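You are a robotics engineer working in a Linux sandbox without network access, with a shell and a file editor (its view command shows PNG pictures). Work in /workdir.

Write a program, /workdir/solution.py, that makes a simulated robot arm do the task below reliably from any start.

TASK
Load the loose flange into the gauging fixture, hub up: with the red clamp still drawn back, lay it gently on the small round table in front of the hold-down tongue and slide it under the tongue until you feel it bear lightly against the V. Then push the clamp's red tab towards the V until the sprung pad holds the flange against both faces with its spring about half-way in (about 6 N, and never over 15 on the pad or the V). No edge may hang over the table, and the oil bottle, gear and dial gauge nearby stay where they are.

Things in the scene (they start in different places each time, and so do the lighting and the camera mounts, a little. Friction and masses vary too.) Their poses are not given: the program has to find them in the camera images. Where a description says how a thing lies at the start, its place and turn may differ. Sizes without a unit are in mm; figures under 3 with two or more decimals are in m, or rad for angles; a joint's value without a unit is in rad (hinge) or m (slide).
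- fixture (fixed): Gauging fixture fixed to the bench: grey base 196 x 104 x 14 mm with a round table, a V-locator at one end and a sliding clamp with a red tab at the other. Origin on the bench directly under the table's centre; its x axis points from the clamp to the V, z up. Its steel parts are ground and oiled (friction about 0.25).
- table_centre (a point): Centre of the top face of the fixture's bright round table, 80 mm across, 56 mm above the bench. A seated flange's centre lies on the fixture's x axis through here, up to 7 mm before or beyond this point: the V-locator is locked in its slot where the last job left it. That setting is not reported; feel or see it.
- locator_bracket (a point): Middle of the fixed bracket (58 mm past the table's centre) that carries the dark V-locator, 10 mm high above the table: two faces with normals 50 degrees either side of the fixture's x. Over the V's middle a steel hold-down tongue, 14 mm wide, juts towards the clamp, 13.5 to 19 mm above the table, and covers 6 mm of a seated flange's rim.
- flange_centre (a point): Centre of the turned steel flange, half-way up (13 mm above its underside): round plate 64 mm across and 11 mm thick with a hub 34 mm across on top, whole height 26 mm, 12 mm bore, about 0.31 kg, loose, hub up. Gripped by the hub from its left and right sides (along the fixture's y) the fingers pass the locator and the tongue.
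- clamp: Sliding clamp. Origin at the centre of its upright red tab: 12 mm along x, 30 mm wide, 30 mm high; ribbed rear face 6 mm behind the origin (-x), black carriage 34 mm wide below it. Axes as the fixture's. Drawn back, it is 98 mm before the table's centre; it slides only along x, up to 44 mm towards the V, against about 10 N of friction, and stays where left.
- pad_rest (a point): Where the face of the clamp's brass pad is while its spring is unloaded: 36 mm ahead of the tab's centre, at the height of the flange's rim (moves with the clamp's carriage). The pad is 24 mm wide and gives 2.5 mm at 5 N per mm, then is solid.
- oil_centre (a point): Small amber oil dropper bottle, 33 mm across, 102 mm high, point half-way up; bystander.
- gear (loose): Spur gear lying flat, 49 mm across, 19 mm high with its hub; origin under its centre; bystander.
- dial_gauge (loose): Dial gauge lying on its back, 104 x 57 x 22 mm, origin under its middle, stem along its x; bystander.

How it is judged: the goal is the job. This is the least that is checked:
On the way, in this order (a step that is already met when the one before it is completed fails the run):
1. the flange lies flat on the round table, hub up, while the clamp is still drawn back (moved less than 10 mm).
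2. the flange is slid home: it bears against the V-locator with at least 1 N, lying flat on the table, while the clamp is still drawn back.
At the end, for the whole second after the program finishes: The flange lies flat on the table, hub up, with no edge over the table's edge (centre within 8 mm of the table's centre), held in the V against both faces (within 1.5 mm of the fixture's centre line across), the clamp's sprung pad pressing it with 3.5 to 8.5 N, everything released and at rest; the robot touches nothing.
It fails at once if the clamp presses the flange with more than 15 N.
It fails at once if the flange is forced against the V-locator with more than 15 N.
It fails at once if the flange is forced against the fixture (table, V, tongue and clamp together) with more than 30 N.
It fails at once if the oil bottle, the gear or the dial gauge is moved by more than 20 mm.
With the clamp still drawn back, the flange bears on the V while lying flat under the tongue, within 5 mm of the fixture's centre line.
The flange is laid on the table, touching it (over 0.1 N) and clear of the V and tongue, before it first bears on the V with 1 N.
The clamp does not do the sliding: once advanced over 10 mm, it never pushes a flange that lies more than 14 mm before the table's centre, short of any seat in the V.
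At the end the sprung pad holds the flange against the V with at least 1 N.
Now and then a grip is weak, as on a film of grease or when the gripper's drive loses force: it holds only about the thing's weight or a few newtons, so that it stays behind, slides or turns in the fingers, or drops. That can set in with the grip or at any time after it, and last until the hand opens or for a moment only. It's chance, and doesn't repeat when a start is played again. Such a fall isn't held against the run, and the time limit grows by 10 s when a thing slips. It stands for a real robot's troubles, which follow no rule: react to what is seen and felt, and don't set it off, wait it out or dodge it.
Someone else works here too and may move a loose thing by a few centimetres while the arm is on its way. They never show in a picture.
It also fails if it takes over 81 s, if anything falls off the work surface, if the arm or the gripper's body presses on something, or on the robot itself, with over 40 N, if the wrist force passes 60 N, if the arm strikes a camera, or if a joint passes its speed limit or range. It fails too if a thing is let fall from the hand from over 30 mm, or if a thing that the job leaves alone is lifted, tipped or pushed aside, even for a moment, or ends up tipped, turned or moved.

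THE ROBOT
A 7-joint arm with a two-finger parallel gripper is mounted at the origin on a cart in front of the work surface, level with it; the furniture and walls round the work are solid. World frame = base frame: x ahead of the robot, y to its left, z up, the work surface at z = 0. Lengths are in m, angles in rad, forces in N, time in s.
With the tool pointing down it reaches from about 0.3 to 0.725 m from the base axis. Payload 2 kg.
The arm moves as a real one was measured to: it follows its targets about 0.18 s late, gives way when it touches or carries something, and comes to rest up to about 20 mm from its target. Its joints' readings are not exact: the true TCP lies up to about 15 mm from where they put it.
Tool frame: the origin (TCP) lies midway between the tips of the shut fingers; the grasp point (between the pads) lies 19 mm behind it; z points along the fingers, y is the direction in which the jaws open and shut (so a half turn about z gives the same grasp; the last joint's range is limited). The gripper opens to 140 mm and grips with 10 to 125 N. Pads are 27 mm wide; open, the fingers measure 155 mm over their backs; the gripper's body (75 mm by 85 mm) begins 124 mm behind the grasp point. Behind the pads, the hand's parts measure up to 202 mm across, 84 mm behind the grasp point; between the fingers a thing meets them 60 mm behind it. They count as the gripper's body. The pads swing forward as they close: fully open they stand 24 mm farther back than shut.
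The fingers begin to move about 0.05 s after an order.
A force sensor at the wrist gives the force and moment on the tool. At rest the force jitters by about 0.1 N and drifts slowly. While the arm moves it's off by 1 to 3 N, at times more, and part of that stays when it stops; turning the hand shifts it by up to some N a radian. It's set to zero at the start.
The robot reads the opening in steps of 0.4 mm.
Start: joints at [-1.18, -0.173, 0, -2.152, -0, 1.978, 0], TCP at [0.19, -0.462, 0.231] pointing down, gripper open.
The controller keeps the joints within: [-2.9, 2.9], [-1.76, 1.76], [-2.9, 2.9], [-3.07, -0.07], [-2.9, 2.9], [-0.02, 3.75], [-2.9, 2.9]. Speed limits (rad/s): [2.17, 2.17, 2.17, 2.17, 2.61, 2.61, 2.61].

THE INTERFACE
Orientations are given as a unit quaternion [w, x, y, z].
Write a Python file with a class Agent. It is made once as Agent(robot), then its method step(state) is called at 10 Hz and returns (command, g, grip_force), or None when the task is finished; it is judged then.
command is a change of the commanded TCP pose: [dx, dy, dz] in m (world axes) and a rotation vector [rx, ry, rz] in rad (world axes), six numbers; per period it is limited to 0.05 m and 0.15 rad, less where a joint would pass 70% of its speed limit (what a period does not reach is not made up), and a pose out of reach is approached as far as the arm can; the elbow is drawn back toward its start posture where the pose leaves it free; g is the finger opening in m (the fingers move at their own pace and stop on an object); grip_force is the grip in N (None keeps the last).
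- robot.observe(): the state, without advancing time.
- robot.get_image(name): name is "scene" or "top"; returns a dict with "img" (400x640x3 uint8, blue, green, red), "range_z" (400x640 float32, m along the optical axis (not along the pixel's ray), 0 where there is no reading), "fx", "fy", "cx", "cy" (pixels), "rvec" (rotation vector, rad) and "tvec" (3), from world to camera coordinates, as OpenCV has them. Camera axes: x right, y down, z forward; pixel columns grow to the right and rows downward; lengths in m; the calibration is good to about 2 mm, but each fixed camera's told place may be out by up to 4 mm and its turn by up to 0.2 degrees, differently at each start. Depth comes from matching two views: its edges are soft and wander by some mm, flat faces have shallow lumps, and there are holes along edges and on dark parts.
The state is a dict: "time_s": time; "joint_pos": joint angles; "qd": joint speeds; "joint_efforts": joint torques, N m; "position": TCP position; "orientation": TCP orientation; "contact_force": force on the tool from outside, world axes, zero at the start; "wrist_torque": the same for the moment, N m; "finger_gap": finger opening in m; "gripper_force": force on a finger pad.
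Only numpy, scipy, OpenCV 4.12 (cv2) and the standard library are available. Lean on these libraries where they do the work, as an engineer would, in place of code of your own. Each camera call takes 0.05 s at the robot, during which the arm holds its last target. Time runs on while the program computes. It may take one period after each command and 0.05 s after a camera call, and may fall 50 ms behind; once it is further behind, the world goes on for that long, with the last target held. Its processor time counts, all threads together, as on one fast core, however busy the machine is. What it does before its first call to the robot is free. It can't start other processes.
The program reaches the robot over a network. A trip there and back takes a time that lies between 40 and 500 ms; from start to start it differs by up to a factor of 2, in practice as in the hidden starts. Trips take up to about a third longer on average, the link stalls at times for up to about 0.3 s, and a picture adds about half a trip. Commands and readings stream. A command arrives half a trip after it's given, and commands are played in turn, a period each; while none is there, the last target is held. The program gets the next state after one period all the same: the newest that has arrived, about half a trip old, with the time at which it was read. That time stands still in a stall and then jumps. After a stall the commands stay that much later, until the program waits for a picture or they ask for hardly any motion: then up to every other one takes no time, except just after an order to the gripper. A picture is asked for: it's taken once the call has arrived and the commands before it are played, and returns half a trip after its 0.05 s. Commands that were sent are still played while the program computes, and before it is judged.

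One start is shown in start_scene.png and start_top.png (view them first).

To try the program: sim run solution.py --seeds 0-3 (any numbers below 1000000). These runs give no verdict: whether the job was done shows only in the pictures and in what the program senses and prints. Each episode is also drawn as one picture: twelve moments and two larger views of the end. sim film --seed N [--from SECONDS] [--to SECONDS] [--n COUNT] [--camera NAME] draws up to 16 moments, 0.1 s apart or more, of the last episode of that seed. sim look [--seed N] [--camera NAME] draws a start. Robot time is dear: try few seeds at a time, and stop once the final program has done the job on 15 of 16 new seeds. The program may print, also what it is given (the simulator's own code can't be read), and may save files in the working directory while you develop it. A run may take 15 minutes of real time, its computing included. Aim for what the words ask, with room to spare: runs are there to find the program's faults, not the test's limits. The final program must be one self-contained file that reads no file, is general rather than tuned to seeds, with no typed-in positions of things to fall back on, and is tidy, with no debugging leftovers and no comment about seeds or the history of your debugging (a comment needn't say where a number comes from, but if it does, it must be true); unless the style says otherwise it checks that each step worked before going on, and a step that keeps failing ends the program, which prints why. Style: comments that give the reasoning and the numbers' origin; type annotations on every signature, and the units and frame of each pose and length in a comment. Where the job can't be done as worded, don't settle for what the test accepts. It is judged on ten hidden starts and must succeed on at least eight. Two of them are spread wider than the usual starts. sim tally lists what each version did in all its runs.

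View /workdir/start_scene.png

View /workdir/start_top.png

```bash
cd /workdir; ls -la; sim --help; sim run --help; sim film --help; sim look --help; nproc; python3 -c "import cv2,scipy,numpy;print(cv2.__version__,scipy.__version__,numpy.__version__)"
```

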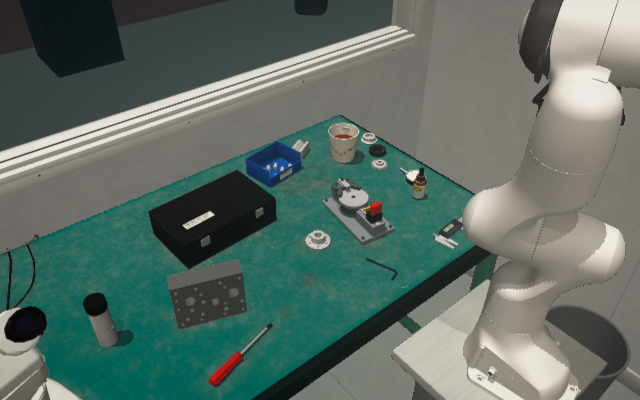

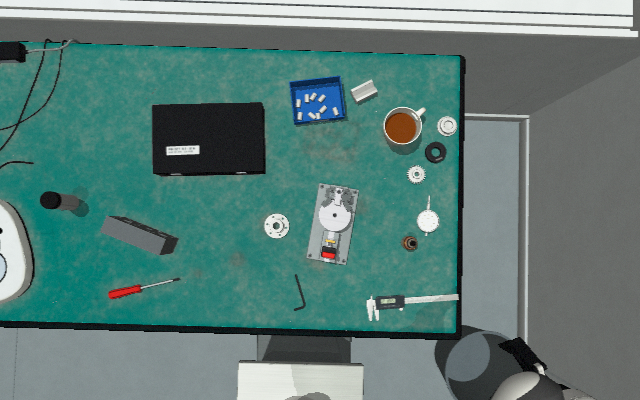

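```text
total 760
drwxr-xr-x  3 agent agent   4096 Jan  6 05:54 .
drwxr-xr-x 23 root  root    4096 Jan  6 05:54 ..
drwxr-xr-x  2 agent agent   4096 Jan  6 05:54 pics
-rw-r--r--  1 agent agent 367747 Jan  1  1970 start_scene.png
-rw-r--r--  1 agent agent 394192 Jan  1  1970 start_top.png
usage: sim [-h] {run,look,film,tally} ...

positional arguments:
  {run,look,film,tally}

options:
  -h, --help            show this help message and exit
usage: sim run [-h] [--seeds SEEDS] [--film] program

positional arguments:
  program

options:
  -h, --help     show this help message and exit
  --seeds SEEDS
  --film
usage: sim film [-h] [--seed SEED] [--from START] [--to STOP] [--n N]
                [--camera CAMERA]

options:
  -h, --help       show this help message and exit
  --seed SEED
  --from START
  --to STOP
  --n N
  --camera CAMERA
usage: sim look [-h] [--seed SEED] [--camera CAMERA]

options:
  -h, --help       show this help message and exit
  --seed SEED
  --camera CAMERA
4
4.12.0 1.16.1 2.3.5
```

```bash
cd /workdir; mkdir -p data; cat > probe.py <<'E'
import numpy as np, pickle, time, os
class Agent:
    def __init__(s, robot):
        s.r=robot
    def step(s, st):
        print(st)
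        d={'st':st}
        for k in range(2):
          for n in ('top','scene'):
            d[n+str(k)]=s.r.get_image(n); print(s.r.observe()['time_s'])
        i=len(os.listdir('data'))
        pickle.dump(d,open(f'data/p{i}_{os.getpid()}.pkl','wb'))
        return None
E
sim run probe.py --seeds 0-5; ls data pics; sim tally
```

```text
seed 0: ran (2.12 s)
  peaks (forces smoothed over 0.04 s; joint_speed as a share of its limit): {'wrist_N': 0.09, 'joint_speed': 0.0}
  printed:
    {'time_s': 0.0, 'joint_pos': array([-1.18002772e+00, -1.67755474e-01,  5.70347880e-05, -2.15295310e+00,
           -2.89233581e-07,  1.97822668e+00,  5.61056668e-05]), 'qd': array([-0.00262593, -0.00038205, -0.00238876,  0.00034272,  0.00142455,
            0.00493639,  0.00022148]), 'joint_efforts': array([ -0.03169803, -26.6926353 ,  -0.16187589,  24.56230488,
             0.65548324,   2.7172258 ,   0.12009299]), 'position': array([ 0.19003524, -0.46123165,  0.22777057]), 'orientation': array([-0.00193499,  0.83092798, -0.55636907, -0.00289902]), 'contact_force': array([0., 0., 0.]), 'wrist_torque': array([-0.00302423, -0.00195618, -0.00454892]), 'gripper_force': 0.0, 'finger_gap': 0.14001}
    0.15
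    0.3583
    0.5583
    0.7667
seed 1: ran (2.23 s)
  peaks (forces smoothed over 0.04 s; joint_speed as a share of its limit): {'wrist_N': 0.09, 'joint_speed': 0.0}
  printed:
    {'time_s': 0.0, 'joint_pos': array([-1.17999170e+00, -1.67722459e-01,  6.79486910e-06, -2.15298896e+00,
            9.88735691e-06,  1.97832197e+00, -1.51001717e-05]), 'qd': array([-0.00226292,  0.00053987,  0.00234739,  0.00249026,  0.00173616,
            0.00305209,  0.00093268]), 'joint_efforts': array([ -0.027176  , -26.65898717,  -0.1457    ,  24.60235923,
             0.68545657,   2.73014904,   0.11956615]), 'position': array([ 0.19003808, -0.46124625,  0.22774539]), 'orientation': array([-0.00193512,  0.83094294, -0.55634681, -0.00288304]), 'contact_force': array([0., 0., 0.]), 'wrist_torque': array([ 0.00448892, -0.01027043,  0.00303861]), 'gripper_force': 0.0, 'finger_gap': 0.14001}
    0.1667
    0.4083
    0.6333
    0.8667
seed 2: ran (2.1 s)
  peaks (forces smoothed over 0.04 s; joint_speed as a share of its limit): {'wrist_N': 0.09, 'joint_speed': 0.0}
  printed:
    {'time_s': 0.0, 'joint_pos': array([-1.17994321e+00, -1.67721226e-01,  2.99646248e-05, -2.15295646e+00,
           -2.93068659e-05,  1.97835087e+00,  8.90826585e-06]), 'qd': array([ 0.00140396,  0.00153032,  0.00115481, -0.00146704,  0.00142971,
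            0.00178545,  0.00016532]), 'joint_efforts': array([ -0.03230505, -26.68987234,  -0.1959898 ,  24.56193786,
             0.66470151,   2.71950945,   0.08369721]), 'position': array([ 0.19006935, -0.46125934,  0.22776253]), 'orientation': array([-0.00190172,  0.83096055, -0.5563207 , -0.0028692 ]), 'contact_force': array([0., 0., 0.]), 'wrist_torque': array([ 0.00113052,  0.00589799, -0.00321226]), 'gripper_force': 0.0, 'finger_gap': 0.14001}
    0.15
    0.35
    0.55
    0.75
seed 3: ran (2.43 s)
  peaks (forces smoothed over 0.04 s; joint_speed as a share of its limit): {'wrist_N': 0.09, 'joint_speed': 0.0}
  printed:
    {'time_s': 0.0, 'joint_pos': array([-1.17997815e+00, -1.67727708e-01, -6.01682716e-06, -2.15296055e+00,
            5.83730451e-05,  1.97830298e+00,  2.02679406e-05]), 'qd': array([ 0.00010817,  0.00202026, -0.00082275, -0.00088906,  0.00022703,
           -0.00034264, -0.00015841]), 'joint_efforts': array([ 1.85658098e-03, -2.66755034e+01, -1.78422480e-01,  2.45312086e+01,
            6.63826716e-01,  2.73903967e+00,  1.26588661e-01]), 'position': array([ 0.19005392, -0.46124633,  0.22775974]), 'orientation': array([-0.00195035,  0.83092799, -0.55636918, -0.00286402]), 'contact_force': array([0., 0., 0.]), 'wrist_torque': array([-0.00298757, -0.00415326, -0.00635106]), 'gripper_force': 0.0, 'finger_gap': 0.14001}
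    0.2
    0.4833
    0.7667
    1.05
seed 4: ran (2.43 s)
  peaks (forces smoothed over 0.04 s; joint_speed as a share of its limit): {'wrist_N': 0.09, 'joint_speed': 0.0}
  printed:
    {'time_s': 0.0, 'joint_pos': array([-1.17998321e+00, -1.67720942e-01,  1.97918086e-05, -2.15293167e+00,
            1.74021344e-05,  1.97830053e+00, -5.79081218e-05]), 'qd': array([-0.00086125, -0.00045632, -0.00147252,  0.00092818,  0.00117911,
            0.00067053, -0.00016484]), 'joint_efforts': array([-2.02298317e-02, -2.67171039e+01, -1.90718602e-01,  2.45681085e+01,
            6.48519760e-01,  2.76380654e+00,  7.55459503e-02]), 'position': array([ 0.19005616, -0.46125716,  0.22776974]), 'orientation': array([-0.00192756,  0.83095999, -0.55632145, -0.00286744]), 'contact_force': array([0., 0., 0.]), 'wrist_torque': array([ 0.01179656, -0.00847278,  0.01266816]), 'gripper_force': 0.0, 'finger_gap': 0.14001}
    0.2
    0.5
    0.775
    1.05
seed 5: ran (2.24 s)
  peaks (forces smoothed over 0.04 s; joint_speed as a share of its limit): {'wrist_N': 0.09, 'joint_speed': 0.0}
  printed:
    {'time_s': 0.0, 'joint_pos': array([-1.17997544e+00, -1.67759141e-01,  1.04245572e-05, -2.15301549e+00,
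            2.42456368e-05,  1.97825526e+00, -6.88192593e-05]), 'qd': array([-0.0013611 , -0.00155444,  0.00042202,  0.00030402,  0.00132124,
           -0.00196311, -0.00160412]), 'joint_efforts': array([-6.19527723e-03, -2.67252765e+01, -1.59879550e-01,  2.45157206e+01,
            6.42447874e-01,  2.71115299e+00,  1.33824287e-01]), 'position': array([ 0.19003917, -0.46121226,  0.2277455 ]), 'orientation': array([-0.00195612,  0.83096173, -0.55631857, -0.00290301]), 'contact_force': array([0., 0., 0.]), 'wrist_torque': array([-0.00099694,  0.00266851,  0.00427764]), 'gripper_force': 0.0, 'finger_gap': 0.14001}
    0.175
    0.4
    0.6417
    0.8833
6 run
data:
p0_891.pkl
p1_888.pkl
p2_895.pkl
p3_886.pkl
p4_929.pkl
p5_926.pkl

pics:
version 1, probe.py: 6 runs, on seeds 0-5; peak wrist force 0 N, highest fall 0 mm, largest shift of a thing to be left alone 0 mm
The program as it stands hasn't run.
```

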